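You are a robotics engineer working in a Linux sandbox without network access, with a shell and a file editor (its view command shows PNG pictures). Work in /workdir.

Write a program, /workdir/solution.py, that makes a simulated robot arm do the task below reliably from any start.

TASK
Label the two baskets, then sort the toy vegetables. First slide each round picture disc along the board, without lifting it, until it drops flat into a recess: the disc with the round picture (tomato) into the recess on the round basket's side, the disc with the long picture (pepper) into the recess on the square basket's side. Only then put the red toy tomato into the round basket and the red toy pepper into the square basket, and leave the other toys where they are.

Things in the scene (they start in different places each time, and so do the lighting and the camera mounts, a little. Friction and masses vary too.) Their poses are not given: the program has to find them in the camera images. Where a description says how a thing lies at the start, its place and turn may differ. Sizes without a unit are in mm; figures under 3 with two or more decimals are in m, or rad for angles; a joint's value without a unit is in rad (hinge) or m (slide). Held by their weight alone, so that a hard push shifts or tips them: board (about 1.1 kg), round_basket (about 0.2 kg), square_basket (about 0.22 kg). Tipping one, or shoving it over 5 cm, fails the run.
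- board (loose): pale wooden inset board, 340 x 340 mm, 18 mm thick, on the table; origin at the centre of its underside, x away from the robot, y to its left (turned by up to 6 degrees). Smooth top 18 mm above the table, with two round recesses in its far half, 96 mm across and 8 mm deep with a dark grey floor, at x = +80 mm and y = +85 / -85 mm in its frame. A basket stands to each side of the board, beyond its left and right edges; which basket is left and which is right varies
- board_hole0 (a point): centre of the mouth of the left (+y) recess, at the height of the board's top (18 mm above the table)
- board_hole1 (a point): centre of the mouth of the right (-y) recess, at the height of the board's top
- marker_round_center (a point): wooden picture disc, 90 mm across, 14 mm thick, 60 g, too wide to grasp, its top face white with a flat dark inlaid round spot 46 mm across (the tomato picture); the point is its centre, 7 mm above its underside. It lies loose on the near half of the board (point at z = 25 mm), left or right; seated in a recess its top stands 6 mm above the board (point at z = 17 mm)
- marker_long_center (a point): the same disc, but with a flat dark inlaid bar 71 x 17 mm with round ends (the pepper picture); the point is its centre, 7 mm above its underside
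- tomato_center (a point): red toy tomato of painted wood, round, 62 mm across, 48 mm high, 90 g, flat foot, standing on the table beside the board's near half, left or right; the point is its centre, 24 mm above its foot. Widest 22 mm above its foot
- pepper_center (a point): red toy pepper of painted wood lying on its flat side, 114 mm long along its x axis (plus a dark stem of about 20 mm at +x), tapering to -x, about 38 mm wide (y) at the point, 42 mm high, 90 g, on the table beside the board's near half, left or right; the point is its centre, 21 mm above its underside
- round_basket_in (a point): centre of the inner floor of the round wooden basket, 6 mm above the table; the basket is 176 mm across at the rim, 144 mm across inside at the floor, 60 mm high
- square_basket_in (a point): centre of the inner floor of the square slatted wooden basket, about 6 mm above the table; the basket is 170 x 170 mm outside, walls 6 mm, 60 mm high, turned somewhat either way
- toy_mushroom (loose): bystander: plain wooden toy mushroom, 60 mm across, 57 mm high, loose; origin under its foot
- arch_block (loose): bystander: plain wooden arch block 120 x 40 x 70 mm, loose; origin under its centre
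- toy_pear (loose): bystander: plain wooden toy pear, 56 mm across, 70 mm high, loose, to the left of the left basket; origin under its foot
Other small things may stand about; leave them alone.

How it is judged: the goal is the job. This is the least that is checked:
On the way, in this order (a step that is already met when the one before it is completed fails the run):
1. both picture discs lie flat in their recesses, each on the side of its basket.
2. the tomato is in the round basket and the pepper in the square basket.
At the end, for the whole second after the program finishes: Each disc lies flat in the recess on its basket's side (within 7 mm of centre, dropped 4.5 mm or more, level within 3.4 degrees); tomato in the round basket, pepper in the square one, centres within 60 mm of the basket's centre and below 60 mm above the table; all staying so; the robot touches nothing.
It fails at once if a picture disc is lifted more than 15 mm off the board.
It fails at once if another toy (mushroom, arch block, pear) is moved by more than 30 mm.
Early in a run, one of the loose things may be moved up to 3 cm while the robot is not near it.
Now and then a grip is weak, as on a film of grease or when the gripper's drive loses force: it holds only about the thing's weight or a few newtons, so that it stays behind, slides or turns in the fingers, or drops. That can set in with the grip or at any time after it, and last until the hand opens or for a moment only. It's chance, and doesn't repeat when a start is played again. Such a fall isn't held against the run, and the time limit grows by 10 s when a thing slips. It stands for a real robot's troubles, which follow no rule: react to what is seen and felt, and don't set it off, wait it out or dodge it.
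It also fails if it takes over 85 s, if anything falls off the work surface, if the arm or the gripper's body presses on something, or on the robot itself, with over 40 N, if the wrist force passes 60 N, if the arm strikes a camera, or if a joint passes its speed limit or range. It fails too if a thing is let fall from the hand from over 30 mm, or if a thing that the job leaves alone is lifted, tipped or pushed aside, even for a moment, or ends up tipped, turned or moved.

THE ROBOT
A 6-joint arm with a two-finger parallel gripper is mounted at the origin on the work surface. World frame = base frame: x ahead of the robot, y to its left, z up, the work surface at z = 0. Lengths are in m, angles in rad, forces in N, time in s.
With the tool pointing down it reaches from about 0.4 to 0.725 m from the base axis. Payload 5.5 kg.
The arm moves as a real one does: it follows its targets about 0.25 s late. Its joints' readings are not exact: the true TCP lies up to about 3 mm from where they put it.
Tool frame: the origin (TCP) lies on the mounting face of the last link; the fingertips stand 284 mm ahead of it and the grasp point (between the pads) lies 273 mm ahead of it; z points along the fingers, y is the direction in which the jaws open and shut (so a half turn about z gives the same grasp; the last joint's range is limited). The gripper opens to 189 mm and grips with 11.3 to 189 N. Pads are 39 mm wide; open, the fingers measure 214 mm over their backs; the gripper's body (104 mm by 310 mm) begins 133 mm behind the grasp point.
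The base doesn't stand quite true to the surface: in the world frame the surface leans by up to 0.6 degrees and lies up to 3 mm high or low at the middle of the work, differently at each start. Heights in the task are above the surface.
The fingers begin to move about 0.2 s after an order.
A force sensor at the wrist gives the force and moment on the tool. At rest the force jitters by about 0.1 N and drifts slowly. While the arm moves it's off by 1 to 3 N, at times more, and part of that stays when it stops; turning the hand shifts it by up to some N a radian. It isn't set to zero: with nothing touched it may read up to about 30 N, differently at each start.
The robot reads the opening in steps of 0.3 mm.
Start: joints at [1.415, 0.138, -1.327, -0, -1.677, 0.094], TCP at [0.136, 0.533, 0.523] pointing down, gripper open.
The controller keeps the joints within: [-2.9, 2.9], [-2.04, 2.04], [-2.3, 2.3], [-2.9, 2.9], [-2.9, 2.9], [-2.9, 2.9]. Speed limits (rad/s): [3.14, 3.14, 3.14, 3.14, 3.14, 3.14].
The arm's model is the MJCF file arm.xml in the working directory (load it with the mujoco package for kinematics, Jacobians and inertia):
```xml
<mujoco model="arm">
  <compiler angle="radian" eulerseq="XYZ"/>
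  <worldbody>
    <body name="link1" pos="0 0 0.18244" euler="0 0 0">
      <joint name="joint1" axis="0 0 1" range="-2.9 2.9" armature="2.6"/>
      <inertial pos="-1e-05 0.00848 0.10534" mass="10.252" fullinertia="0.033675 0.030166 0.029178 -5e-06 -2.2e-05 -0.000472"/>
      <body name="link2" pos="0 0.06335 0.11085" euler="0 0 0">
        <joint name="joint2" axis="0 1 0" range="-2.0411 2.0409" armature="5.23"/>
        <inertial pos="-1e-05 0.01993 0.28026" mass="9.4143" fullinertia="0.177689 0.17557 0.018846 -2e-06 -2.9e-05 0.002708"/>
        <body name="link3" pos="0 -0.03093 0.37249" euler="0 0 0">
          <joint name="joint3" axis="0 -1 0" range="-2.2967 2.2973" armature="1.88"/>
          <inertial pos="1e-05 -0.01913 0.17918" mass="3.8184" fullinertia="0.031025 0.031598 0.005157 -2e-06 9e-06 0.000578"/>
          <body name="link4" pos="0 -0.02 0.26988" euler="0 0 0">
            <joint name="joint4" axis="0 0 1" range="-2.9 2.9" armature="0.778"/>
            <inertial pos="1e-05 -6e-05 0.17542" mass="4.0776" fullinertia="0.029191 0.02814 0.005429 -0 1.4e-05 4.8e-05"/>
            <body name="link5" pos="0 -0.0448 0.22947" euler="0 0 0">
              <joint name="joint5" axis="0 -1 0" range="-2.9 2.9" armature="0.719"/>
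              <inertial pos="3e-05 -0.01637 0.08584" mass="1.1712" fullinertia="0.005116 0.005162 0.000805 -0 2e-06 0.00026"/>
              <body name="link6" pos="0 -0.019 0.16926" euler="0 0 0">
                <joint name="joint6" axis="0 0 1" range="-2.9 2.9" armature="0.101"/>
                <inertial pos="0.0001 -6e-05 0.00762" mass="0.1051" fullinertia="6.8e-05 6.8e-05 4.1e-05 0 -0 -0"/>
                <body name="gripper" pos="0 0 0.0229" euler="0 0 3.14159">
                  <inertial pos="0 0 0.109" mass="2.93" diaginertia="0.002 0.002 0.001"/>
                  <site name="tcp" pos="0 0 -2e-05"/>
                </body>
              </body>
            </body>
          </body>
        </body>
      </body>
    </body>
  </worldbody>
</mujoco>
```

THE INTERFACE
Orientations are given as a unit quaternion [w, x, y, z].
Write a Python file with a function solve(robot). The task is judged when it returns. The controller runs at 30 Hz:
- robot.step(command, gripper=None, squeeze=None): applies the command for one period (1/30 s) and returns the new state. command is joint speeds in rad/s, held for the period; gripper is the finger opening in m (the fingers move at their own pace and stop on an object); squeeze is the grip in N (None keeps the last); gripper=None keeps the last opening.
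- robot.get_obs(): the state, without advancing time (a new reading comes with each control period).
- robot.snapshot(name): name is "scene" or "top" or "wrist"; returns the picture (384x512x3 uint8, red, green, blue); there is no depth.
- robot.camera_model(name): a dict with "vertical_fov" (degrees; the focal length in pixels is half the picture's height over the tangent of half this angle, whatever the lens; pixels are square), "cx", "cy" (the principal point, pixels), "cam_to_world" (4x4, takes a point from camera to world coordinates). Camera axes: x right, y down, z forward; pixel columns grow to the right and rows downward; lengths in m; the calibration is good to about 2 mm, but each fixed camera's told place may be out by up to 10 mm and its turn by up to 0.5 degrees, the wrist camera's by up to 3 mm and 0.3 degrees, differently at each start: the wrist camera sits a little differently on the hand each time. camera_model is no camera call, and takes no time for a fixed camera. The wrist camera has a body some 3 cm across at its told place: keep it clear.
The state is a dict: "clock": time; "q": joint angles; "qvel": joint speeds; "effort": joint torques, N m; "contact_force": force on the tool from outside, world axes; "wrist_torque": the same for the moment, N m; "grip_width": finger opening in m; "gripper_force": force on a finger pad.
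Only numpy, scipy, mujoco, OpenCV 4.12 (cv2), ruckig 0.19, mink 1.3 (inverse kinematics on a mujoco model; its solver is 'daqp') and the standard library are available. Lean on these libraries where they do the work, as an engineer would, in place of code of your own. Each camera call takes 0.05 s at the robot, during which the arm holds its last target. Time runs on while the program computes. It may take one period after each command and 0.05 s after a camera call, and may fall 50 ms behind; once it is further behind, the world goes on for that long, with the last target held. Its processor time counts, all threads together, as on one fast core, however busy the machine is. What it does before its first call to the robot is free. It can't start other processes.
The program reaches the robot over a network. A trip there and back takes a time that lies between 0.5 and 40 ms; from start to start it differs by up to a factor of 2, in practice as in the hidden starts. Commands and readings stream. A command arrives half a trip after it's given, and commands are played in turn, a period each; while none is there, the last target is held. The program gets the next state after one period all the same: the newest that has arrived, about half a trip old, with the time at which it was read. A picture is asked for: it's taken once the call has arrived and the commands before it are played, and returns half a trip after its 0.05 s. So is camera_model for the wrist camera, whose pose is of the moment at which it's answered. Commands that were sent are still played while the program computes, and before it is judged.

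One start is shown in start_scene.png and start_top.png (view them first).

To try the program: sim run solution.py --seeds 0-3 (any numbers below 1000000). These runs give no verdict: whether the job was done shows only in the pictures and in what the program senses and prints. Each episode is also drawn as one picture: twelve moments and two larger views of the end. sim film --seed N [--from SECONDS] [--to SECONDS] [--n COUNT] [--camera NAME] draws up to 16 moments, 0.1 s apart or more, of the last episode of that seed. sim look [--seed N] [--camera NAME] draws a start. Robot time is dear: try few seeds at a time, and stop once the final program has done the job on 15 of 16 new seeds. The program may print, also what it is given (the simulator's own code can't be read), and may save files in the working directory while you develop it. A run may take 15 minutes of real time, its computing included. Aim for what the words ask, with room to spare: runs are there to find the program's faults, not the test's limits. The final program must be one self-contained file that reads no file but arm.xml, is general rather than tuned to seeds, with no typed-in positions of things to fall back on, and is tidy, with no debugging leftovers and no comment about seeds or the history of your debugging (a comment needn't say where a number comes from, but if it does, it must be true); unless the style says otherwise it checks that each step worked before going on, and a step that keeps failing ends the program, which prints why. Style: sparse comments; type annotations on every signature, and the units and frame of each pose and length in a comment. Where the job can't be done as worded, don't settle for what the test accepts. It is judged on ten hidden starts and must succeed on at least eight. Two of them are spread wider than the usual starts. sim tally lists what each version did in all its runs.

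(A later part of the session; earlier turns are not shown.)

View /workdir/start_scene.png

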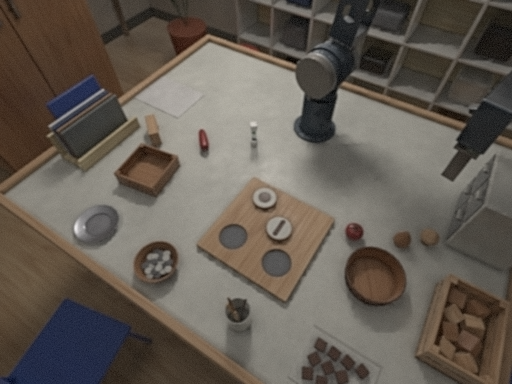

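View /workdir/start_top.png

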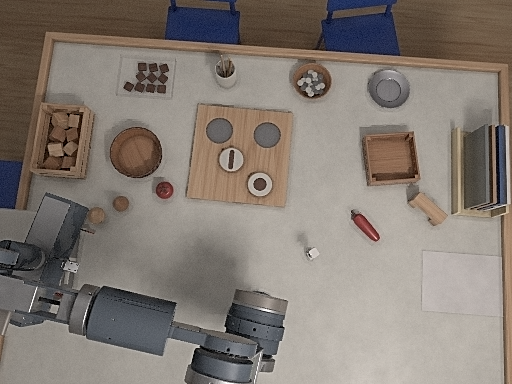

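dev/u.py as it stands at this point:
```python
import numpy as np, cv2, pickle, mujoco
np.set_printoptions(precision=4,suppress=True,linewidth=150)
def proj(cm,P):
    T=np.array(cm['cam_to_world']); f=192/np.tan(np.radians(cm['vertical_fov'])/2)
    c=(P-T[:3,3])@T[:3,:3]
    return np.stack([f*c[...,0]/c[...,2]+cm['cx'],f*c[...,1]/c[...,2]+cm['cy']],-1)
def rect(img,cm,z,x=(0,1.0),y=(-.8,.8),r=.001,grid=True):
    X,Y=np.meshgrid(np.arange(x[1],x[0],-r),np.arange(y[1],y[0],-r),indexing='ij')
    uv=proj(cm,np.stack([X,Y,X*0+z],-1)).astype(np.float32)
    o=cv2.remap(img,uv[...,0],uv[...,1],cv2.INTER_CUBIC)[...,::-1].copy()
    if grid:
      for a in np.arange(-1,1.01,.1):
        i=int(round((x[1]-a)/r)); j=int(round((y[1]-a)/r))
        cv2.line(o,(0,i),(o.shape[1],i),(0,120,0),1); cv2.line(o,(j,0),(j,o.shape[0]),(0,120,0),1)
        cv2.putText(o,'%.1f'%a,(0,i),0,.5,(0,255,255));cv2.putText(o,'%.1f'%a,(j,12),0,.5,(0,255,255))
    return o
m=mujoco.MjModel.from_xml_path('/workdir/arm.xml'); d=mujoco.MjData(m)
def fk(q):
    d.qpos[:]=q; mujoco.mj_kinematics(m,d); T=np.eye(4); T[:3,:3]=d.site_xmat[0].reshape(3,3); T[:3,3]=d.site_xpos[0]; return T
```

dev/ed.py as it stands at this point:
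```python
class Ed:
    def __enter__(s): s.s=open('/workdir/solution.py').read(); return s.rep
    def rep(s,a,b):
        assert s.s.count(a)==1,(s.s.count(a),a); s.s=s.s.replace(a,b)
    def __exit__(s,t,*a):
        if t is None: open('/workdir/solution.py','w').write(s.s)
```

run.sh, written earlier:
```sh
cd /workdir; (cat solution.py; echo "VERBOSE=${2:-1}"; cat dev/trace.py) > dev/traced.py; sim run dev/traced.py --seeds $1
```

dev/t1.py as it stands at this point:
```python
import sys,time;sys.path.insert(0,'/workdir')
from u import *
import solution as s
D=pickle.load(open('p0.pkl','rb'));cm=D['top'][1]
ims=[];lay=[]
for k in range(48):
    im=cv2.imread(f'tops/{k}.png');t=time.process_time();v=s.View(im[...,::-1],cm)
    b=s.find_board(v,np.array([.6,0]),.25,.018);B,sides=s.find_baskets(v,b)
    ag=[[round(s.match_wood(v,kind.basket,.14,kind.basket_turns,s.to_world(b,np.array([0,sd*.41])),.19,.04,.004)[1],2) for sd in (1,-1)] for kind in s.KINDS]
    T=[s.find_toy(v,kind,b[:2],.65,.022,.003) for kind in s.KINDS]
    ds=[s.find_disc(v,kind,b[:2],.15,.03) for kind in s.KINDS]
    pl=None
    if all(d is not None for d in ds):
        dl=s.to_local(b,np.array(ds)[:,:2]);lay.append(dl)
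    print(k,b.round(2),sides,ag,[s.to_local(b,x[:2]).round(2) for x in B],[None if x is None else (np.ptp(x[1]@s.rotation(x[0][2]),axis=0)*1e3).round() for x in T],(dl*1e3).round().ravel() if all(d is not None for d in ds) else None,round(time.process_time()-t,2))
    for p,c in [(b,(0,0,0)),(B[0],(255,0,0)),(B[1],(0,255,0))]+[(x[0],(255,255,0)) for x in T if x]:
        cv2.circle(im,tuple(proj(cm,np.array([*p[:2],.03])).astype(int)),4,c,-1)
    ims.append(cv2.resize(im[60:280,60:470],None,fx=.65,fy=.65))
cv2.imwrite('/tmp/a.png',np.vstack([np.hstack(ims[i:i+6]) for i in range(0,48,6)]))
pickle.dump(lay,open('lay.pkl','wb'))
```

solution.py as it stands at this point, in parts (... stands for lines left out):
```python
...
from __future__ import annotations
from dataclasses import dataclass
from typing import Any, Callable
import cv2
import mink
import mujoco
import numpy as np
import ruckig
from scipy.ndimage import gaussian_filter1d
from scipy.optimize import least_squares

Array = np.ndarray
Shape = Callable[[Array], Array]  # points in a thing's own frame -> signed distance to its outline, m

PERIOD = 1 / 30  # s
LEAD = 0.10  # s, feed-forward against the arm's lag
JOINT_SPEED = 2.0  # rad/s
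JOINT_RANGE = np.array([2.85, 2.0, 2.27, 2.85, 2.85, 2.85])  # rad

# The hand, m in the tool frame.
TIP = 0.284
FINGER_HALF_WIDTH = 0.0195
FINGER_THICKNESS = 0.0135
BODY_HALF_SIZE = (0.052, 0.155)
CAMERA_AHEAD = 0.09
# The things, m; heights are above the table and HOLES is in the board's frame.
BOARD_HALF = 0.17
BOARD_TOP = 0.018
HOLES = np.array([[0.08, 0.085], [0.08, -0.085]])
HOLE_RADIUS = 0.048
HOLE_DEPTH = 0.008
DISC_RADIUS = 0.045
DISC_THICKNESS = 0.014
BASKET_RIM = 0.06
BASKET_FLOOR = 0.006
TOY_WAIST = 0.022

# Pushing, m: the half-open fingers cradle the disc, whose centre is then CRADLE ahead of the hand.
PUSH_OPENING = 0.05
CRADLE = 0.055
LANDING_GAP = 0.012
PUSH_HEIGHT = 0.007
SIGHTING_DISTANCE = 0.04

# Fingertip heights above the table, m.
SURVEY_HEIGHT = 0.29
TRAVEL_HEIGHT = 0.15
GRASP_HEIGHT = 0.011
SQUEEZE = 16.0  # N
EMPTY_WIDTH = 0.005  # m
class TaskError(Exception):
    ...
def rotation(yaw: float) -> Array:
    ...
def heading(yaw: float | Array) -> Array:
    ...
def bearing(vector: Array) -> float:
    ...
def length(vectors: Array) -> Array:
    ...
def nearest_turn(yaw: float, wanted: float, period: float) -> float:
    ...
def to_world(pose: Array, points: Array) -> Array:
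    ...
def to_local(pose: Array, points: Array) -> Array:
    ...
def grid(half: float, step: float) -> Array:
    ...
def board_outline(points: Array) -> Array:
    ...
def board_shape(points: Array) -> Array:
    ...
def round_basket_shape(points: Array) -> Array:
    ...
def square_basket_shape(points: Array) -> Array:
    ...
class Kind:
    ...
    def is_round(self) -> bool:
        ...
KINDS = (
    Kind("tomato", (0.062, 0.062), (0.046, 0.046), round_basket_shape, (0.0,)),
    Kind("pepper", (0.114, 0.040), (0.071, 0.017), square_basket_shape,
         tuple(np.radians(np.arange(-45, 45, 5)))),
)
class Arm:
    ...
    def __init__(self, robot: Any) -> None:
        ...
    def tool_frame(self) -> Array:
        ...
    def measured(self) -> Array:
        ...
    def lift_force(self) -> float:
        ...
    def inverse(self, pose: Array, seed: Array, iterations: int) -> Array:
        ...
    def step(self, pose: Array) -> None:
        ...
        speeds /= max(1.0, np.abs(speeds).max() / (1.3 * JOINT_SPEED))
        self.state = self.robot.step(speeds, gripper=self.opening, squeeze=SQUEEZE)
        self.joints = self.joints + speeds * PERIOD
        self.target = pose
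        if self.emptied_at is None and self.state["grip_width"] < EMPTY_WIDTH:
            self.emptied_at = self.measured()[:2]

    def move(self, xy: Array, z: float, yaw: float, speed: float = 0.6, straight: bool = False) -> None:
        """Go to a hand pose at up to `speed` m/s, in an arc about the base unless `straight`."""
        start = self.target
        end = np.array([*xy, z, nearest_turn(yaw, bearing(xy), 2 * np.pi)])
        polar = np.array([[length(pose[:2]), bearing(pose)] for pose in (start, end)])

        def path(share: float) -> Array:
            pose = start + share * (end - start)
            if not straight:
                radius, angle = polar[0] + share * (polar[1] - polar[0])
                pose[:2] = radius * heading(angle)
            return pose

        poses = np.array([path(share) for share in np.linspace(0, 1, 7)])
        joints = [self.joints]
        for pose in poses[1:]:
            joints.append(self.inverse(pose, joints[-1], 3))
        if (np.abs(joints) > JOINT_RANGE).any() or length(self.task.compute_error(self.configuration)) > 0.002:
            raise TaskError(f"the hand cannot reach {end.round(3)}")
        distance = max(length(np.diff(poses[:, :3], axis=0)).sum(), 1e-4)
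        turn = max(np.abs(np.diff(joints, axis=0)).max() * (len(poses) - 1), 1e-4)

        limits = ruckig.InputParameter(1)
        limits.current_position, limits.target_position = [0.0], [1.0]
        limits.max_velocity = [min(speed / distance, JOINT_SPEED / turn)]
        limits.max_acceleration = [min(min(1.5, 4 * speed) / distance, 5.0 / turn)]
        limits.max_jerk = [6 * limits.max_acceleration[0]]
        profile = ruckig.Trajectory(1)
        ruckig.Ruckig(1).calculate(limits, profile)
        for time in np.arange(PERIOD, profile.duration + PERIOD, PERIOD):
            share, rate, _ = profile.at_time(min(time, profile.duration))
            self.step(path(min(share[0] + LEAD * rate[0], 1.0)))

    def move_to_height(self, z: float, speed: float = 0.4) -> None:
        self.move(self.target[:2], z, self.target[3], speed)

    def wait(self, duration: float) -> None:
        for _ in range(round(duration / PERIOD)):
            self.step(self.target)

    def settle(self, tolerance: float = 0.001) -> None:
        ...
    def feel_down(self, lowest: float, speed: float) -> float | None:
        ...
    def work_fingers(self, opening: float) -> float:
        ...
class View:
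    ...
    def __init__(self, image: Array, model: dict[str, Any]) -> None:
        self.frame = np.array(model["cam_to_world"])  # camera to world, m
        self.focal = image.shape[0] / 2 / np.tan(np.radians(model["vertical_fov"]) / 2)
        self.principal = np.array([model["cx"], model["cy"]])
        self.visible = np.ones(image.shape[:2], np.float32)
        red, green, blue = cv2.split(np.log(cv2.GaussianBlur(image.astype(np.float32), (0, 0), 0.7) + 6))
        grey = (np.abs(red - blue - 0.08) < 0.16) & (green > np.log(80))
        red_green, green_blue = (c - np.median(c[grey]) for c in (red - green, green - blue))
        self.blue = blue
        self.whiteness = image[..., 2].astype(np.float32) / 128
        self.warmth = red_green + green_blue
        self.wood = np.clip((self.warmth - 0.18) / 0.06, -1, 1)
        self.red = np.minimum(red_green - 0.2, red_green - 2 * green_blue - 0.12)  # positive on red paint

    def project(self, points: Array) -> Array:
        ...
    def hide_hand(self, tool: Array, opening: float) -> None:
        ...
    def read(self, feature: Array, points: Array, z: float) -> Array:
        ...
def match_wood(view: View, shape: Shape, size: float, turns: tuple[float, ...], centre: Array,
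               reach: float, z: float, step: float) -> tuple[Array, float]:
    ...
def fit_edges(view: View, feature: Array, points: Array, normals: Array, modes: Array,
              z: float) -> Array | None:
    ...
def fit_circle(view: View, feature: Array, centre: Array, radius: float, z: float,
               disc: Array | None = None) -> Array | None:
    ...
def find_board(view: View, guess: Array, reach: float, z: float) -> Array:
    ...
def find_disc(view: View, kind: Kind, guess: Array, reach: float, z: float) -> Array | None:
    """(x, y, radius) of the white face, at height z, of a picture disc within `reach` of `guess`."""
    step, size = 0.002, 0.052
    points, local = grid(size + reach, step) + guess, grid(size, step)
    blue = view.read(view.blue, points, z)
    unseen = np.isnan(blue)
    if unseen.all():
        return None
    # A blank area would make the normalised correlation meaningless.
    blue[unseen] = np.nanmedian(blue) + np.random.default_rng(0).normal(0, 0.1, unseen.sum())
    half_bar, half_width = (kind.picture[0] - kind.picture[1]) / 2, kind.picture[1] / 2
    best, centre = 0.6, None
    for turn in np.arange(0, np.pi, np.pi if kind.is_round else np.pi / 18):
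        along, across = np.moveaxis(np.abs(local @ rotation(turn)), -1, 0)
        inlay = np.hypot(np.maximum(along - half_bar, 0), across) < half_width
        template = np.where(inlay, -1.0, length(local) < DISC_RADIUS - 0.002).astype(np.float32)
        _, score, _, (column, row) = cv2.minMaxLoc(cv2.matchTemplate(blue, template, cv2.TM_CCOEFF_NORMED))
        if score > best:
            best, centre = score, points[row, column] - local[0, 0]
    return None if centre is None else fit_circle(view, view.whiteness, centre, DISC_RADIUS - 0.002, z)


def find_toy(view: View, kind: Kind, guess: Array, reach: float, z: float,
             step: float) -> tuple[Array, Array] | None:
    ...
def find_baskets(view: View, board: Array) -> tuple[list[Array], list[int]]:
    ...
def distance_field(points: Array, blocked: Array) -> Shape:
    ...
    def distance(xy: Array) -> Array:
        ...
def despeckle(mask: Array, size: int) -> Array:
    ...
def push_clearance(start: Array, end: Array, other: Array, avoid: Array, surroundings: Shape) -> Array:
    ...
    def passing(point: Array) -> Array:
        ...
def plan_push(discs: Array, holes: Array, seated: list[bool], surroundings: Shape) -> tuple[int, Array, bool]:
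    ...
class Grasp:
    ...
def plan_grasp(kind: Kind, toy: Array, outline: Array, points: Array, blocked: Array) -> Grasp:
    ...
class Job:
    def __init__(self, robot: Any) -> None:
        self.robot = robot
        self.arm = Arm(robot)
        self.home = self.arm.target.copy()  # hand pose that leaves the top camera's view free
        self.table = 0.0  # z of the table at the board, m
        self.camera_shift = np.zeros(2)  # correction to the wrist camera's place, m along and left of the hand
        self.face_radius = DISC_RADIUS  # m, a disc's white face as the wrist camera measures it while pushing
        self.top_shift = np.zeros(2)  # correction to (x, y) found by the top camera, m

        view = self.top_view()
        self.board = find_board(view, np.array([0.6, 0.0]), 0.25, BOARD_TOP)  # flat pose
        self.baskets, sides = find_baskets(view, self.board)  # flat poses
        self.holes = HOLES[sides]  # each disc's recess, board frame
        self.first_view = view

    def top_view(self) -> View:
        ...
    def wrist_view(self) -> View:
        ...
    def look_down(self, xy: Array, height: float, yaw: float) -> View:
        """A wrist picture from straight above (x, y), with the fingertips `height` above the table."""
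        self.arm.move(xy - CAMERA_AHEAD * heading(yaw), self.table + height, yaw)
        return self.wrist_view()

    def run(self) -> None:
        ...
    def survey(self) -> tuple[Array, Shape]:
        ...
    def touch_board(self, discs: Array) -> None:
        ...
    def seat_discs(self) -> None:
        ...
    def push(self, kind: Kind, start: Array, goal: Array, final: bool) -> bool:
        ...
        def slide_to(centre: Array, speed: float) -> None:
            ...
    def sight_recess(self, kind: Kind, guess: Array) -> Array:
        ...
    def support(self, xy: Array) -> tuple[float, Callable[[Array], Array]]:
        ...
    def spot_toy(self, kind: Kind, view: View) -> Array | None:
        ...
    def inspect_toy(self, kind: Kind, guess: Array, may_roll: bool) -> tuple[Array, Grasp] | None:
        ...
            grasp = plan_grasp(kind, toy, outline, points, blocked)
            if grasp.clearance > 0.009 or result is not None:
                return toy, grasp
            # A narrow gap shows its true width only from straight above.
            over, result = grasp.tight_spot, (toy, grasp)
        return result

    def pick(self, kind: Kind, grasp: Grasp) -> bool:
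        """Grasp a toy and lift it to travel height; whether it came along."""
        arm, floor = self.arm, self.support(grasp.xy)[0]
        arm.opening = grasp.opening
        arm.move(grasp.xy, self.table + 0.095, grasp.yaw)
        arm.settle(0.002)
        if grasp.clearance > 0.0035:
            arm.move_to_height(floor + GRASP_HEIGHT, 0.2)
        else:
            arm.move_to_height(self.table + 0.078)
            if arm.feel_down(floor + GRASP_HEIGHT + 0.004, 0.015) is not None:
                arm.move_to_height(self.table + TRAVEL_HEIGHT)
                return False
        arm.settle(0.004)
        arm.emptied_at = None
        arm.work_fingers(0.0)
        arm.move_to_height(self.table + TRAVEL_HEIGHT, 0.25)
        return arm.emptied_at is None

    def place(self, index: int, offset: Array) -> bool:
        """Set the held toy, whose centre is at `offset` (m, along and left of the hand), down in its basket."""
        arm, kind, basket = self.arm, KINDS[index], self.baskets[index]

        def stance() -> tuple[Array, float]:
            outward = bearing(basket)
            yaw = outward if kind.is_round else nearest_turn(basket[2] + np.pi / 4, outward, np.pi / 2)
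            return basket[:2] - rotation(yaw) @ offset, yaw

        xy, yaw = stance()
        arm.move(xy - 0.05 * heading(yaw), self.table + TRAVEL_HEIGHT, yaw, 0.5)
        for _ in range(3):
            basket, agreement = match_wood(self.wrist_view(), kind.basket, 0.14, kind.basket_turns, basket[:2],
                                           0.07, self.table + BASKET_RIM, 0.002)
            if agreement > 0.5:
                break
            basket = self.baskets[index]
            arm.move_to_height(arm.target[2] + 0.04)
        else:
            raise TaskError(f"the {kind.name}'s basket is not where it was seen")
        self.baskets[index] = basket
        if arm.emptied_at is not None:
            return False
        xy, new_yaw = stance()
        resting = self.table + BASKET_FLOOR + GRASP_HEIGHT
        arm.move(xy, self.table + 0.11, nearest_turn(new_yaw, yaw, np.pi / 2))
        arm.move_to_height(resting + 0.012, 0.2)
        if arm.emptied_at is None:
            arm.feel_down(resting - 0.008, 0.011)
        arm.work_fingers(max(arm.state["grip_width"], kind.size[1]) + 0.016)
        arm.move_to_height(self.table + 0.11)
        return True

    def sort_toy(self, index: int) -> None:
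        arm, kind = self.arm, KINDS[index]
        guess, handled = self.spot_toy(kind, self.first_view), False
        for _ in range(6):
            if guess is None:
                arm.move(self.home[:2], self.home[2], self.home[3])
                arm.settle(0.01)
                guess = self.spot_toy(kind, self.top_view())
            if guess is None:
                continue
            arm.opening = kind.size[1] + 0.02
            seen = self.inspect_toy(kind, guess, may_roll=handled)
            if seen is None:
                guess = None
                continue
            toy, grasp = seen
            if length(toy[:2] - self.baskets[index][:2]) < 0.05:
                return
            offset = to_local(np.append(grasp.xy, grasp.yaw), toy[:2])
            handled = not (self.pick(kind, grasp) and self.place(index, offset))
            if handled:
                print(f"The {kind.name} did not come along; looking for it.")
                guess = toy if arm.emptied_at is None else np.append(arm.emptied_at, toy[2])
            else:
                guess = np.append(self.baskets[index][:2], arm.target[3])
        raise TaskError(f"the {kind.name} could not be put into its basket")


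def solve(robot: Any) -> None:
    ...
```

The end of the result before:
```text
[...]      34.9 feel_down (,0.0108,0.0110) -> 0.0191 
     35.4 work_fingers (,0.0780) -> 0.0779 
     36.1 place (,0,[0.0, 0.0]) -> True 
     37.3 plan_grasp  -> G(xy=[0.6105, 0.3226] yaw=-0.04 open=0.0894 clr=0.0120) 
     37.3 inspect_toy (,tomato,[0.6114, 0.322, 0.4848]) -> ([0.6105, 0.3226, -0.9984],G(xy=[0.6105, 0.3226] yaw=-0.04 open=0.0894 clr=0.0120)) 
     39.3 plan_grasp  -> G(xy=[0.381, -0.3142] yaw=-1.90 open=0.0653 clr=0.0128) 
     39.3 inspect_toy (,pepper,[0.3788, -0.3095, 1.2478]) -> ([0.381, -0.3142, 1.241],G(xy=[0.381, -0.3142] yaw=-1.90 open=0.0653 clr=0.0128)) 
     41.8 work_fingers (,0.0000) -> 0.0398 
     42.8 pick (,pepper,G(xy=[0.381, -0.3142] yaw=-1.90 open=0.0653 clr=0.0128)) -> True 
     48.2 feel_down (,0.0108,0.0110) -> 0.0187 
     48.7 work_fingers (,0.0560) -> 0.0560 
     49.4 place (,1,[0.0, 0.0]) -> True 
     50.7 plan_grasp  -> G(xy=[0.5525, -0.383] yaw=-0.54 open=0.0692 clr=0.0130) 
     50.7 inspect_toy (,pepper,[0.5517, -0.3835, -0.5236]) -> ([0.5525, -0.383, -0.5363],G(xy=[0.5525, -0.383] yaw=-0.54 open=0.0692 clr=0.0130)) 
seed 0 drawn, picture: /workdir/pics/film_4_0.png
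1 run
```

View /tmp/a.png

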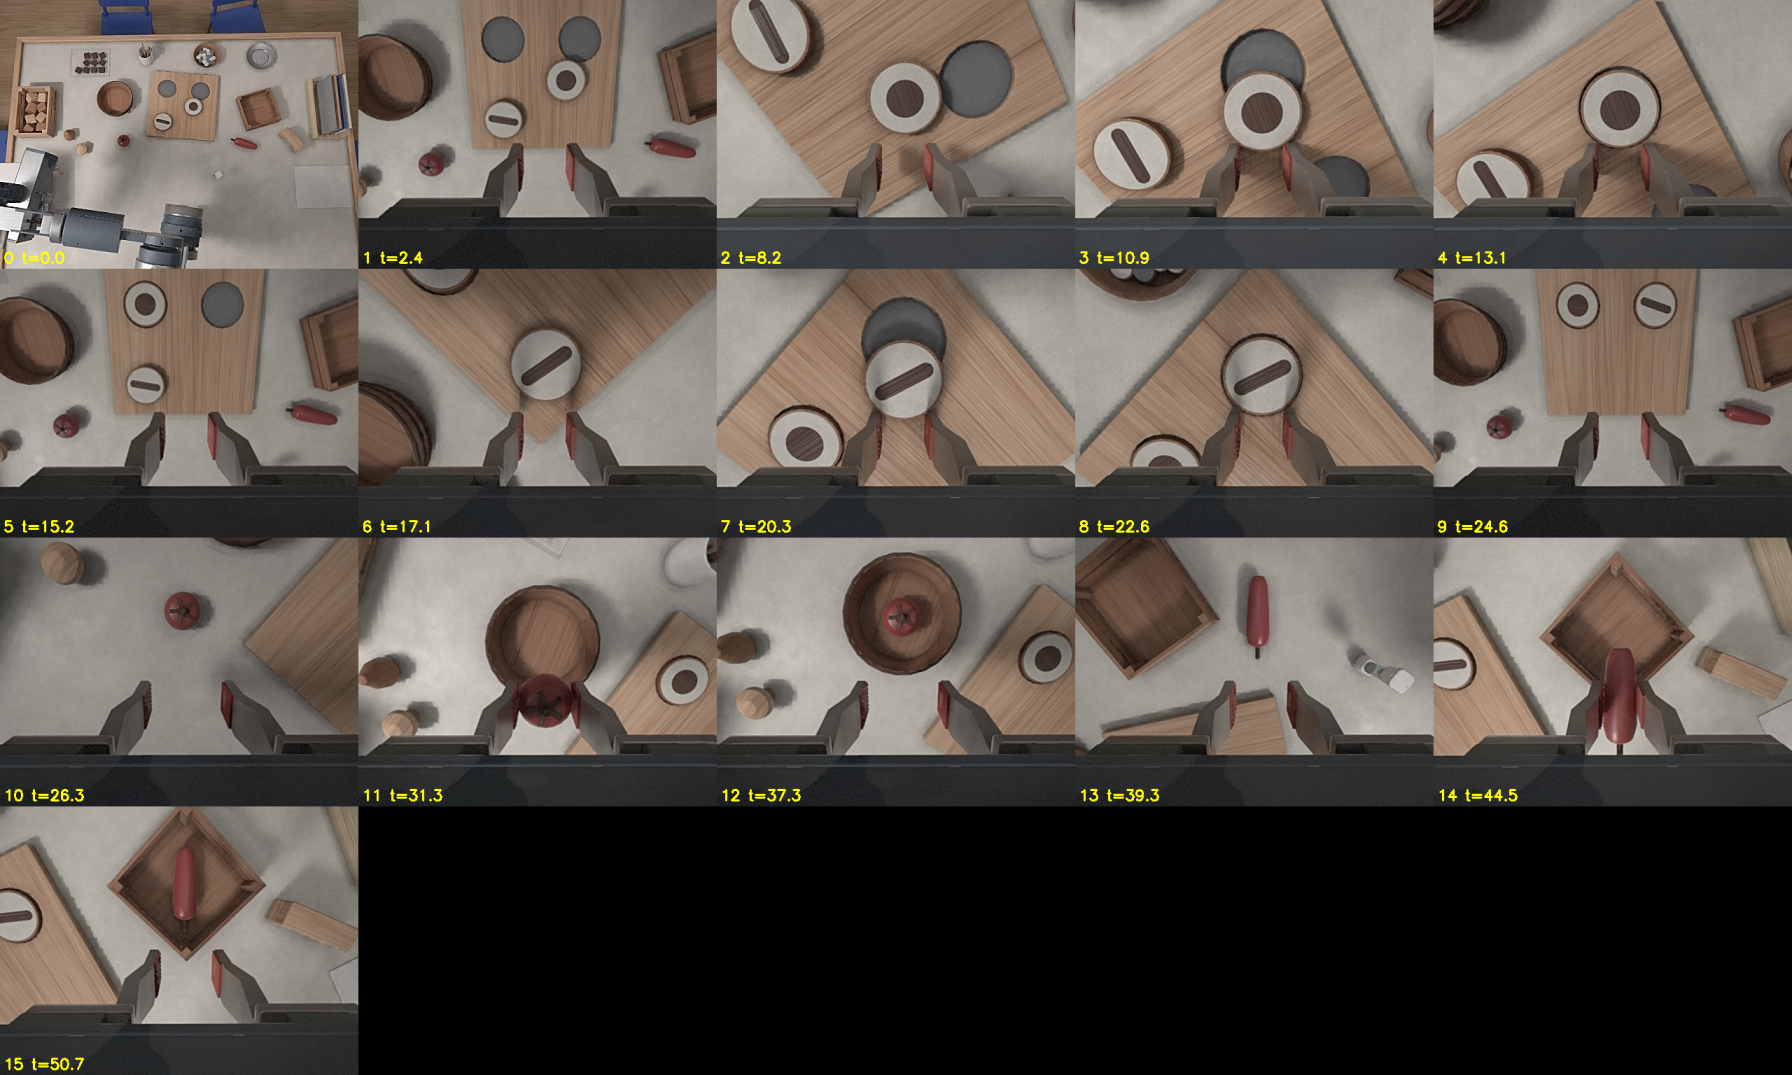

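```bash
cd /workdir/dev; bash run.sh 15,24,22,36,20 | grep -v -E "match_wood|find_board|find_disc|inspect_toy"
```

```text
seed 15: ran (51.78 s, 0.36 s of it while the program computed)
  peaks (forces smoothed over 0.04 s; joint_speed as a share of its limit): {'wrist_N': 16.12, 'joint_speed': 0.47}
  printed:
    Both discs are seated and both vegetables are in their baskets.
    record 002_8740
      6.9 feel_down (,0.0080,0.0070) -> 0.0139 
      7.4 plan_push  -> (1,[0.08, -0.085],True) 
     10.6 sight_recess (,pepper,[0.5867, -0.1436]) -> [0.5882, -0.1485] [-0.0, -0.0035]
     12.9 push (,pepper,[0.5101, -0.108],[0.5867, -0.1436],True) -> True 
     14.9 plan_push  -> (0,[0.08, 0.085],True) 
     18.9 sight_recess (,tomato,[0.6027, 0.0222]) -> [0.6045, 0.0201] [0.0008, -0.0034]
     21.2 push (,tomato,[0.4682, 0.0534],[0.6027, 0.0222],True) -> True 
     25.1 plan_grasp  -> G(xy=[0.4031, 0.2648] yaw=0.58 open=0.0854 clr=0.0122) 
     27.6 work_fingers (,0.0000) -> 0.0607 
     28.6 pick (,tomato,G(xy=[0.4031, 0.2648] yaw=0.58 open=0.0854 clr=0.0122)) -> True 
     33.4 feel_down (,0.0049,0.0110) -> 0.0143 
     33.9 work_fingers (,0.0780) -> 0.0779 
     34.6 place (,0,[0.0, 0.0]) -> True 
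     35.8 plan_grasp  -> G(xy=[0.5073, 0.4082] yaw=0.68 open=0.0880 clr=0.0120) 
     38.1 plan_grasp  -> G(xy=[0.4695, -0.3057] yaw=0.11 open=0.0531 clr=0.0060) 
     39.0 plan_grasp  -> G(xy=[0.4641, -0.3064] yaw=0.11 open=0.0535 clr=0.0070) 
     41.6 work_fingers (,0.0000) -> 0.0398 
     42.6 pick (,pepper,G(xy=[0.4641, -0.3064] yaw=0.11 open=0.0535 clr=0.0070)) -> True 
     48.0 feel_down (,0.0049,0.0110) -> 0.0123 
     48.5 work_fingers (,0.0560) -> 0.0560 
     49.1 place (,1,[0.0, 0.0]) -> True 
     50.4 plan_grasp  -> G(xy=[0.517, -0.4359] yaw=-0.79 open=0.0643 clr=0.0120) 
seed 24: ran (51.7 s, 0.31 s of it while the program computed)
  peaks (forces smoothed over 0.04 s; joint_speed as a share of its limit): {'wrist_N': 17.7, 'joint_speed': 0.62}
  printed:
    Both discs are seated and both vegetables are in their baskets.
    record 003_612c
      6.0 feel_down (,0.0080,0.0070) -> 0.0187 
      6.5 plan_push  -> (0,[0.08, -0.085],True) 
     10.7 sight_recess (,tomato,[0.6617, -0.0287]) -> [0.66, -0.0324] [-0.0024, -0.0034]
     12.9 push (,tomato,[0.4802, 0.0151],[0.6617, -0.0287],True) -> True 
     14.9 plan_push  -> (1,[0.08, 0.085],True) 
     18.7 sight_recess (,pepper,[0.6589, 0.1381]) -> [0.6595, 0.1372] [-0.0025, -0.0037]
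     20.9 push (,pepper,[0.5632, 0.1091],[0.6589, 0.1381],True) -> True 
     24.8 plan_grasp  -> G(xy=[0.3084, 0.3015] yaw=0.77 open=0.0855 clr=0.0126) 
     27.3 work_fingers (,0.0000) -> 0.0607 
     28.3 pick (,tomato,G(xy=[0.3084, 0.3015] yaw=0.77 open=0.0855 clr=0.0126)) -> True 
     34.8 feel_down (,0.0097,0.0110) -> 0.0141 
     35.3 work_fingers (,0.0780) -> 0.0779 
     36.0 place (,0,[0.0, 0.0]) -> True 
     37.2 plan_grasp  -> G(xy=[0.6113, -0.3412] yaw=-0.51 open=0.0884 clr=0.0120) 
     38.9 plan_grasp  -> G(xy=[0.4713, -0.2831] yaw=-1.79 open=0.0653 clr=0.0126) 
     41.5 work_fingers (,0.0000) -> 0.0398 
     42.5 pick (,pepper,G(xy=[0.4713, -0.2831] yaw=-1.79 open=0.0653 clr=0.0126)) -> True 
     47.9 feel_down (,0.0097,0.0110) -> 0.0238 
     48.4 work_fingers (,0.0560) -> 0.0560 
     49.1 place (,1,[0.0, 0.0]) -> True 
     50.3 plan_grasp  -> G(xy=[0.5305, 0.4007] yaw=0.52 open=0.0680 clr=0.0130) 
seed 22: ran (53.43 s, 0.24 s of it while the program computed)
  peaks (forces smoothed over 0.04 s; joint_speed as a share of its limit): {'wrist_N': 19.51, 'joint_speed': 0.61}
  printed:
    Both discs are seated and both vegetables are in their baskets.
    record 004_5cfb
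      6.8 feel_down (,0.0080,0.0070) -> 0.0152 
      7.4 plan_push  -> (0,[0.08, -0.085],True) 
     12.0 sight_recess (,tomato,[0.6165, -0.1622]) -> [0.6181, -0.163] [0.001, -0.0004]
     14.2 push (,tomato,[0.4953, -0.0112],[0.6165, -0.1622],True) -> True 
     16.3 plan_push  -> (1,[0.08, 0.085],True) 
     21.5 sight_recess (,pepper,[0.6122, 0.0075]) -> [0.6122, 0.0067] [0.0008, -0.0005]
     23.7 push (,pepper,[0.469, -0.1878],[0.6122, 0.0075],True) -> True 
     27.5 plan_grasp  -> G(xy=[0.3697, -0.3255] yaw=-1.25 open=0.0861 clr=0.0124) 
     30.2 work_fingers (,0.0000) -> 0.0607 
     31.2 pick (,tomato,G(xy=[0.3697, -0.3255] yaw=-1.25 open=0.0861 clr=0.0124)) -> True 
     36.4 feel_down (,0.0062,0.0110) -> 0.0135 
     36.9 work_fingers (,0.0780) -> 0.0779 
     37.6 place (,0,[0.0, 0.0]) -> True 
     38.8 plan_grasp  -> G(xy=[0.5701, -0.359] yaw=-0.74 open=0.0906 clr=0.0116) 
     41.0 plan_grasp  -> G(xy=[0.418, 0.3657] yaw=1.72 open=0.0639 clr=0.0120) 
     43.6 work_fingers (,0.0000) -> 0.0398 
     44.6 pick (,pepper,G(xy=[0.418, 0.3657] yaw=1.72 open=0.0639 clr=0.0120)) -> True 
     49.6 feel_down (,0.0062,0.0110) -> 0.0137 
     50.1 work_fingers (,0.0560) -> 0.0560 
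     50.9 place (,1,[0.0, 0.0]) -> True 
     52.0 plan_grasp  -> G(xy=[0.5638, 0.4183] yaw=1.32 open=0.0706 clr=0.0128) 
seed 36: ran (58.11 s, 0.34 s of it while the program computed)
  peaks (forces smoothed over 0.04 s; joint_speed as a share of its limit): {'wrist_N': 20.47, 'joint_speed': 0.63}
  printed:
    Both discs are seated and both vegetables are in their baskets.
    record 005_b229
      5.9 feel_down (,0.0080,0.0070) -> 0.0183 
      6.4 plan_push  -> (0,[0.0, -0.06],False) 
     11.1 push (,tomato,[0.5983, 0.1103],[0.5784, 0.0393],False) -> False 
     13.4 plan_push  -> (1,[0.08, 0.085],True) 
     17.8 sight_recess (,pepper,[0.6618, 0.1826]) -> [0.6595, 0.1819] [-0.0018, 0.0002]
     20.0 push (,pepper,[0.4811, 0.1452],[0.6618, 0.1826],True) -> True 
     22.0 plan_push  -> (0,[0.08, -0.085],True) 
     25.6 sight_recess (,tomato,[0.6558, 0.0124]) -> [0.6563, 0.0124] [-0.0011, -0.0]
     27.8 push (,tomato,[0.5785, 0.0401],[0.6558, 0.0124],True) -> True 
     31.6 plan_grasp  -> G(xy=[0.3692, -0.2108] yaw=-0.52 open=0.0865 clr=0.0130) 
     34.2 work_fingers (,0.0000) -> 0.0607 
     35.2 pick (,tomato,G(xy=[0.3692, -0.2108] yaw=-0.52 open=0.0865 clr=0.0130)) -> True 
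     40.2 feel_down (,0.0093,0.0110) -> 0.0166 
     40.7 work_fingers (,0.0780) -> 0.0779 
     41.4 place (,0,[0.0, 0.0]) -> True 
     42.6 plan_grasp  -> G(xy=[0.5054, -0.3723] yaw=-0.63 open=0.0892 clr=0.0124) 
     44.7 plan_grasp  -> G(xy=[0.3785, 0.3081] yaw=0.66 open=0.0521 clr=0.0064) 
     45.7 plan_grasp  -> G(xy=[0.3788, 0.3079] yaw=0.66 open=0.0582 clr=0.0080) 
     48.3 work_fingers (,0.0000) -> 0.0394 
     49.3 pick (,pepper,G(xy=[0.3788, 0.3079] yaw=0.66 open=0.0582 clr=0.0080)) -> True 
     54.3 feel_down (,0.0093,0.0110) -> 0.0162 
     54.8 work_fingers (,0.0560) -> 0.0560 
     55.5 place (,1,[0.0, 0.0]) -> True 
     56.7 plan_grasp  -> G(xy=[0.5267, 0.4447] yaw=0.61 open=0.0683 clr=0.0122) 
seed 20: ran (51.51 s, 0.3 s of it while the program computed)
  peaks (forces smoothed over 0.04 s; joint_speed as a share of its limit): {'wrist_N': 21.82, 'joint_speed': 0.6}
  printed:
    Both discs are seated and both vegetables are in their baskets.
    record 006_698c
      6.2 feel_down (,0.0080,0.0070) -> 0.0185 
      6.7 plan_push  -> (0,[0.08, 0.085],True) 
     10.7 sight_recess (,tomato,[0.6107, -0.0168]) -> [0.6121, -0.0179] [0.0011, -0.0009]
     13.0 push (,tomato,[0.5478, -0.1153],[0.6107, -0.0168],True) -> True 
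     15.0 plan_push  -> (1,[0.08, -0.085],True) 
     19.5 sight_recess (,pepper,[0.6115, -0.1876]) -> [0.6128, -0.1884] [0.0009, -0.0008]
     21.8 push (,pepper,[0.4315, -0.2069],[0.6115, -0.1876],True) -> True 
     25.7 plan_grasp  -> G(xy=[0.4454, 0.1547] yaw=0.86 open=0.0850 clr=0.0126) 
     28.4 work_fingers (,0.0000) -> 0.0611 
     29.4 pick (,tomato,G(xy=[0.4454, 0.1547] yaw=0.86 open=0.0850 clr=0.0126)) -> True 
     34.5 feel_down (,0.0095,0.0110) -> 0.0172 
     35.0 work_fingers (,0.0780) -> 0.0779 
     35.7 place (,0,[0.0, 0.0]) -> True 
     37.0 plan_grasp  -> G(xy=[0.5888, 0.3384] yaw=0.52 open=0.0909 clr=0.0120) 
     39.2 plan_grasp  -> G(xy=[0.2936, -0.3482] yaw=-1.52 open=0.0617 clr=0.0120) 
     41.8 work_fingers (,0.0000) -> 0.0398 
     42.8 pick (,pepper,G(xy=[0.2936, -0.3482] yaw=-1.52 open=0.0617 clr=0.0120)) -> True 
     47.6 feel_down (,0.0095,0.0110) -> 0.0193 
     48.1 work_fingers (,0.0560) -> 0.0560 
     48.8 place (,1,[0.0, 0.0]) -> True 
     50.1 plan_grasp  -> G(xy=[0.4986, -0.4205] yaw=-1.31 open=0.0697 clr=0.0120) 
seed 15 drawn, picture: /workdir/pics/film_9_15.png
seed 20 drawn, picture: /workdir/pics/film_9_20.png
seed 22 drawn, picture: /workdir/pics/film_9_22.png
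seed 24 drawn, picture: /workdir/pics/film_9_24.png
seed 36 drawn, picture: /workdir/pics/film_9_36.png
5 run
```

View /workdir/pics/film_9_15.png

```bash
cd /workdir/dev; cat > lg.py <<'E'
import sys,glob
from u import *
for n in sys.argv[1:]:
  for f in sorted(glob.glob(f'runs/{n}*')):
    R=pickle.load(open(f,'rb'));L=np.array(R['log']);P=np.array([(lambda T:T[:3,3]+.284*T[:3,2])(fk(l[5:11])) for l in L])
    touch=float([t for t in R['txt'] if 'feel_down' in t][0].split('->')[1])
    k=np.abs(L[:,3]-touch-.007)<2e-4;k&=np.convolve(k,np.ones(9),'same')>8;k&=np.abs(L[:,14]-.05)<.001
    F=L[:,11:14]-np.median(L[:,11:14],0);big=np.linalg.norm(F,axis=1)>7
    g=(L[:,15]>1);print(f,'push tip height min %.1f'%((P[k,2].min()-touch)*1e3),'maxF push %.1f'%np.linalg.norm(F[k],axis=1).max(),'F>7 at',sorted(set(L[big,0].round(0))),'grip F',np.percentile(L[g,15],[5,50,95]).round(1), 'maxq',np.abs(L[:,5:11]).max(0).round(2))
E
python lg.py 00[1-6]
```

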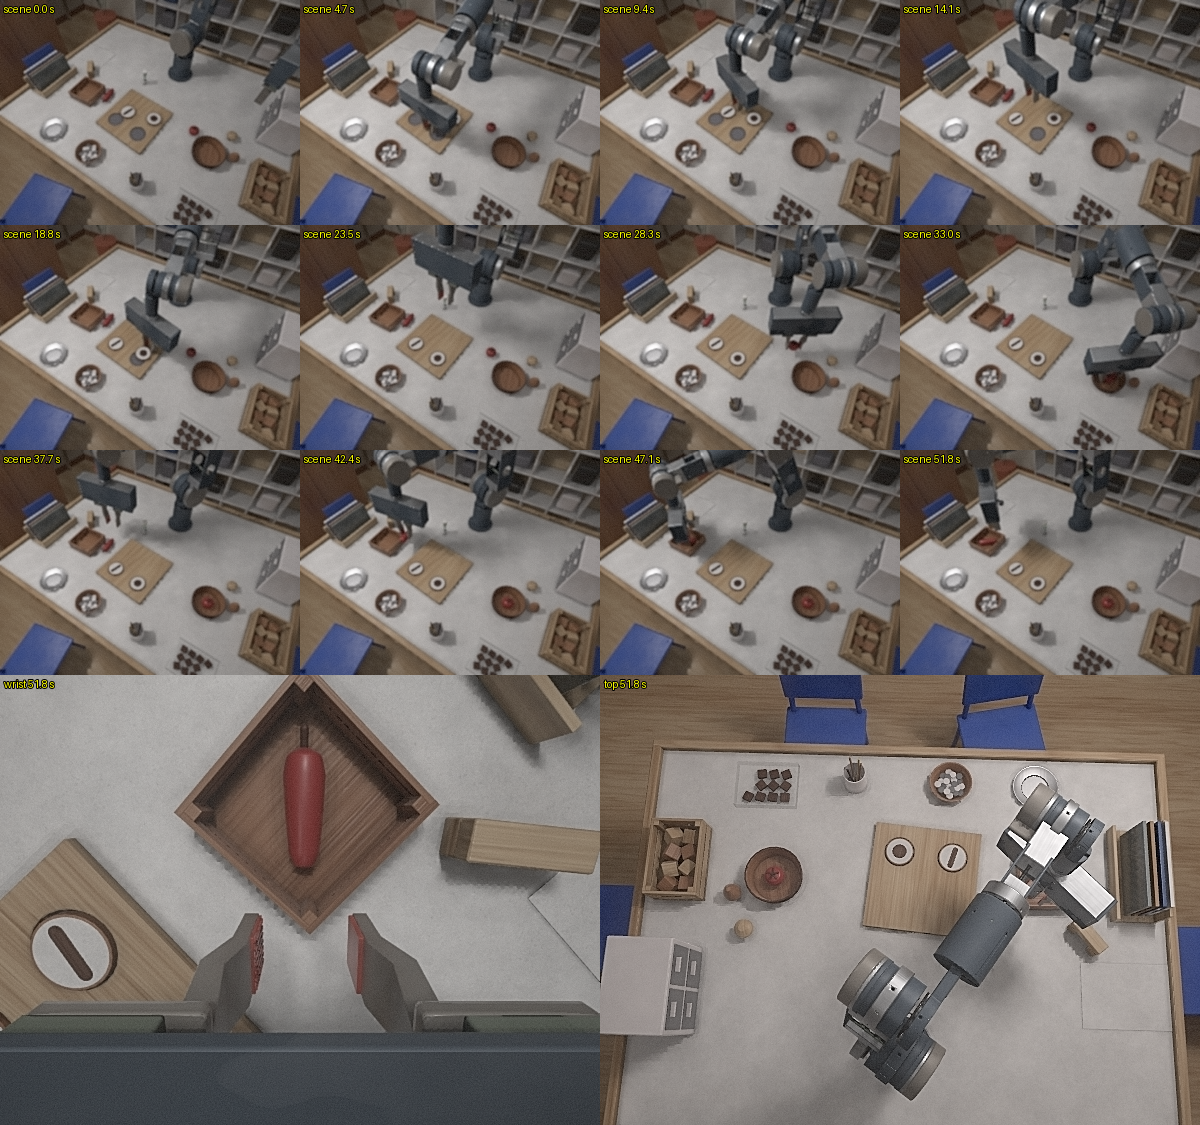

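```text
runs/001_a437.pkl push tip height min 3.7 maxF push 2.8 F>7 at [np.float64(1.0), np.float64(6.0), np.float64(35.0), np.float64(48.0)] grip F [15.9 16.  16. ] maxq [1.41 0.57 1.91 0.   1.78 1.5 ]
runs/002_8740.pkl push tip height min 3.7 maxF push 3.3 F>7 at [np.float64(7.0), np.float64(33.0), np.float64(34.0), np.float64(48.0)] grip F [15.9 16.  16. ] maxq [1.41 0.54 2.08 0.   1.79 0.79]
runs/003_612c.pkl push tip height min 3.7 maxF push 3.4 F>7 at [np.float64(6.0), np.float64(35.0), np.float64(48.0)] grip F [15.9 16.  16. ] maxq [1.41 0.6  2.06 0.   1.77 1.52]
runs/004_5cfb.pkl push tip height min 3.8 maxF push 3.2 F>7 at [np.float64(7.0), np.float64(36.0), np.float64(37.0), np.float64(44.0), np.float64(50.0)] grip F [15.9 16.  16. ] maxq [1.41 0.61 1.96 0.   1.78 1.35]
runs/005_b229.pkl push tip height min 3.7 maxF push 4.5 F>7 at [np.float64(6.0), np.float64(40.0), np.float64(54.0), np.float64(55.0)] grip F [15.9 16.  16. ] maxq [1.41 0.57 2.05 0.   1.77 2.2 ]
runs/006_698c.pkl push tip height min 3.7 maxF push 3.8 F>7 at [np.float64(6.0), np.float64(34.0), np.float64(35.0), np.float64(42.0), np.float64(48.0)] grip F [16. 16. 16.] maxq [1.41 0.54 2.03 0.   1.78 1.23]
```

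```bash
cd /workdir/dev; python - <<'E'
from ed import Ed
with Ed() as rep:
    rep("PUSH_HEIGHT = 0.007","PUSH_HEIGHT = 0.0075")
    rep("DISC_THICKNESS = 0.014\n","DISC_THICKNESS = 0.014\nFACE_RADIUS = 0.042\n")
    rep("self.face_radius = DISC_RADIUS","self.face_radius = FACE_RADIUS")
    rep("length(local) < DISC_RADIUS - 0.002","length(local) < FACE_RADIUS")
    rep("centre, DISC_RADIUS - 0.002, z)","centre, FACE_RADIUS, z)")
    rep("np.log(80)","np.log(65)")
    rep("JOINT_SPEED = 2.0  # rad/s\n","JOINT_SPEED = 2.0  # rad/s\nINNER_REACH = 0.31  # m from the base axis\n")
    rep('''    def move(self, xy: Array, z: float, yaw: float, speed: float = 0.6, straight: bool = False) -> None:
        """Go to a hand pose at up to `speed` m/s, in an arc about the base unless `straight`."""
''','''    def move(self, xy: Array, z: float, yaw: float, speed: float = 0.6, straight: bool = False,
             halt: Callable[[], bool] | None = None) -> None:
        """Go to a hand pose at up to `speed` m/s, in an arc about the base unless `straight`.

        Once `halt` holds, the hand stops and backs up a little instead.
        """
''')
    rep('''            self.step(path(min(share[0] + LEAD * rate[0], 1.0)))

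    def move_to_height(self, z: float, speed: float = 0.4) -> None:
        self.move(self.target[:2], z, self.target[3], speed)
''','''            self.step(path(min(share[0] + LEAD * rate[0], 1.0)))
            if halt is not None and halt():
                self.target = np.array([*self.target[:2], self.measured()[2] + 0.006, self.target[3]])
                self.wait(0.5)
                return

    def move_to_height(self, z: float, speed: float = 0.4, halt: Callable[[], bool] | None = None) -> None:
        self.move(self.target[:2], z, self.target[3], speed, halt=halt)
''')
    rep('''        self.arm.move(xy - CAMERA_AHEAD * heading(yaw), self.table + height, yaw)
''','''        hand = xy - CAMERA_AHEAD * heading(yaw)
        self.arm.move(hand * max(1.0, INNER_REACH / length(hand)), self.table + height, yaw)
''')
    rep('''    def pick(self, kind: Kind, grasp: Grasp) -> bool:
        """Grasp a toy and lift it to travel height; whether it came along."""
        arm, floor = self.arm, self.support(grasp.xy)[0]
        arm.opening = grasp.opening
''','''    def pick(self, grasp: Grasp) -> float | None:
        """Grasp a toy and lift it; how far its underside is below the fingertips, m, if it came along."""
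        arm, floor = self.arm, self.support(grasp.xy)[0]
        arm.opening, arm.emptied_at = grasp.opening, None
''')
    rep('''            if arm.feel_down(floor + GRASP_HEIGHT + 0.004, 0.015) is not None:
                arm.move_to_height(self.table + TRAVEL_HEIGHT)
                return False
        arm.settle(0.004)
        arm.emptied_at = None
        arm.work_fingers(0.0)
        arm.move_to_height(self.table + TRAVEL_HEIGHT, 0.25)
        return arm.emptied_at is None

    def place(self, index: int, offset: Array) -> bool:
        """Set the held toy, whose centre is at `offset` (m, along and left of the hand), down in its basket."""
''','''            arm.feel_down(floor + GRASP_HEIGHT + 0.004, 0.015)
        arm.settle(0.004)
        hang = arm.target[2] - floor
        deep_enough = hang < TOY_WAIST + 0.005
        if deep_enough:
            arm.work_fingers(0.0)
        arm.move_to_height(self.table + TRAVEL_HEIGHT, 0.25)
        return hang if deep_enough and arm.emptied_at is None else None

    def place(self, index: int, offset: Array, hang: float) -> bool:
        """Set the held toy down in its basket; whether it stayed in the hand until then.

        The toy's centre is at `offset` (m, along and left of the hand), its underside `hang` m below the tips.
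        """
''')
    rep("self.table + TRAVEL_HEIGHT, yaw, 0.5)","self.table + TRAVEL_HEIGHT, yaw, 0.3)")
    rep('''        resting = self.table + BASKET_FLOOR + GRASP_HEIGHT
        arm.move(xy, self.table + 0.11, nearest_turn(new_yaw, yaw, np.pi / 2))
        arm.move_to_height(resting + 0.012, 0.2)
        if arm.emptied_at is None:
            arm.feel_down(resting - 0.008, 0.011)
        arm.work_fingers(max(arm.state["grip_width"], kind.size[1]) + 0.016)
        arm.move_to_height(self.table + 0.11)
        return True
''','''        resting = self.table + BASKET_FLOOR + hang
        width, force = arm.state["grip_width"], arm.lift_force()

        def disturbed() -> bool:
            return arm.state["grip_width"] < width - 0.005 or arm.lift_force() > force + 8.0

        arm.move(xy, self.table + 0.12, nearest_turn(new_yaw, yaw, np.pi / 2), 0.3)
        arm.move_to_height(resting + 0.013, 0.12, halt=disturbed)
        held = arm.emptied_at is None
        if held:
            arm.feel_down(resting - 0.01, 0.011)
            arm.work_fingers(max(arm.state["grip_width"], kind.size[1]) + 0.016)
        arm.move_to_height(self.table + 0.11)
        return held
''')
    rep('''        guess, handled = self.spot_toy(kind, self.first_view), False''','''        guess, slipped = self.spot_toy(kind, self.first_view), False''')
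    rep("may_roll=handled","may_roll=slipped")
    rep('''            handled = not (self.pick(kind, grasp) and self.place(index, offset))
            if handled:
''','''            hang = self.pick(grasp)
            slipped = hang is None or not self.place(index, offset, hang)
            if slipped:
''')
E
cat > t5.py <<'E'
import sys;sys.path.insert(0,'/workdir')
from u import *
import solution as s
D=pickle.load(open('p0.pkl','rb'));cm=D['top'][1];T=[];B=[]
for k in range(48):
    v=s.View(cv2.imread(f'tops/{k}.png')[...,::-1],cm);b=s.find_board(v,np.array([.6,0]),.25,.018);B+=s.find_baskets(v,b)[0]
    T+=[np.r_[k,i,s.find_toy(v,kind,b[:2],.65,.022,.003)[0]] for i,kind in enumerate(s.KINDS)]
T=np.array(T);B=np.array(B);print(T[np.argsort(-T[:,3])[:8]]);r=s.length(T[:,2:4]);print(r.min(),r.max(),s.length(B[:,:2]).max(),B[:,1].min(),B[:,1].max())
E
python t5.py; bash run.sh 100-105 0; python lg.py 007 008 009 01
```

```text
[[18.      0.      0.5741  0.4108  0.697 ]
 [28.      1.      0.3621  0.3993  0.6131]
 [14.      1.      0.362   0.3978  1.4253]
 [13.      0.      0.3761  0.3944  1.1975]
 [31.      0.      0.3564  0.3883  0.4193]
 [26.      1.      0.415   0.3871  1.0072]
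 [45.      1.      0.3906  0.3837  0.2497]
 [30.      1.      0.3924  0.3836  0.0323]]
0.41257882147092945 0.7059297526507922 0.7260001467511636 -0.5100099081840438 0.47775023907782926
seed 100: ran (60.89 s, 0.28 s of it while the program computed)
  peaks (forces smoothed over 0.04 s; joint_speed as a share of its limit): {'wrist_N': 18.11, 'joint_speed': 0.62}
  printed:
    The pepper did not come along; looking for it.
    Both discs are seated and both vegetables are in their baskets.
    record 010_49de
seed 101: ran (58.34 s, 0.37 s of it while the program computed)
  peaks (forces smoothed over 0.04 s; joint_speed as a share of its limit): {'wrist_N': 17.92, 'joint_speed': 0.59}
  printed:
    Both discs are seated and both vegetables are in their baskets.
    record 009_0286
seed 102: ran (51.79 s, 0.24 s of it while the program computed)
  peaks (forces smoothed over 0.04 s; joint_speed as a share of its limit): {'wrist_N': 18.39, 'joint_speed': 0.45}
  printed:
    Both discs are seated and both vegetables are in their baskets.
    record 008_09b4
seed 103: ran (53.32 s, 0.34 s of it while the program computed)
  peaks (forces smoothed over 0.04 s; joint_speed as a share of its limit): {'wrist_N': 18.41, 'joint_speed': 0.62}
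  printed:
    Both discs are seated and both vegetables are in their baskets.
    record 007_9d67
seed 104: ran (57.37 s, 0.37 s of it while the program computed)
  peaks (forces smoothed over 0.04 s; joint_speed as a share of its limit): {'wrist_N': 19.31, 'joint_speed': 0.59}
  printed:
    Both discs are seated and both vegetables are in their baskets.
    record 011_91ac
seed 105: ran (57.39 s, 0.37 s of it while the program computed)
  peaks (forces smoothed over 0.04 s; joint_speed as a share of its limit): {'wrist_N': 19.97, 'joint_speed': 0.6}
  printed:
    Both discs are seated and both vegetables are in their baskets.
    record 012_436b
seed 100 drawn, picture: /workdir/pics/film_15_100.png
seed 101 drawn, picture: /workdir/pics/film_15_101.png
seed 102 drawn, picture: /workdir/pics/film_15_102.png
seed 103 drawn, picture: /workdir/pics/film_15_103.png
seed 104 drawn, picture: /workdir/pics/film_15_104.png
seed 105 drawn, picture: /workdir/pics/film_15_105.png
6 run
Traceback (most recent call last):
  File "/workdir/dev/lg.py", line 9, in <module>
    g=(L[:,15]>1);print(f,'push tip height min %.1f'%((P[k,2].min()-touch)*1e3),'maxF push %.1f'%np.linalg.norm(F[k],axis=1).max(),'F>7 at',sorted(set(L[big,0].round(0))),'grip F',np.percentile(L[g,15],[5,50,95]).round(1), 'maxq',np.abs(L[:,5:11]).max(0).round(2))
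                                                       ~~~~~~~~~~^^
ValueError: zero-size array to reduction operation minimum which has no identity
```

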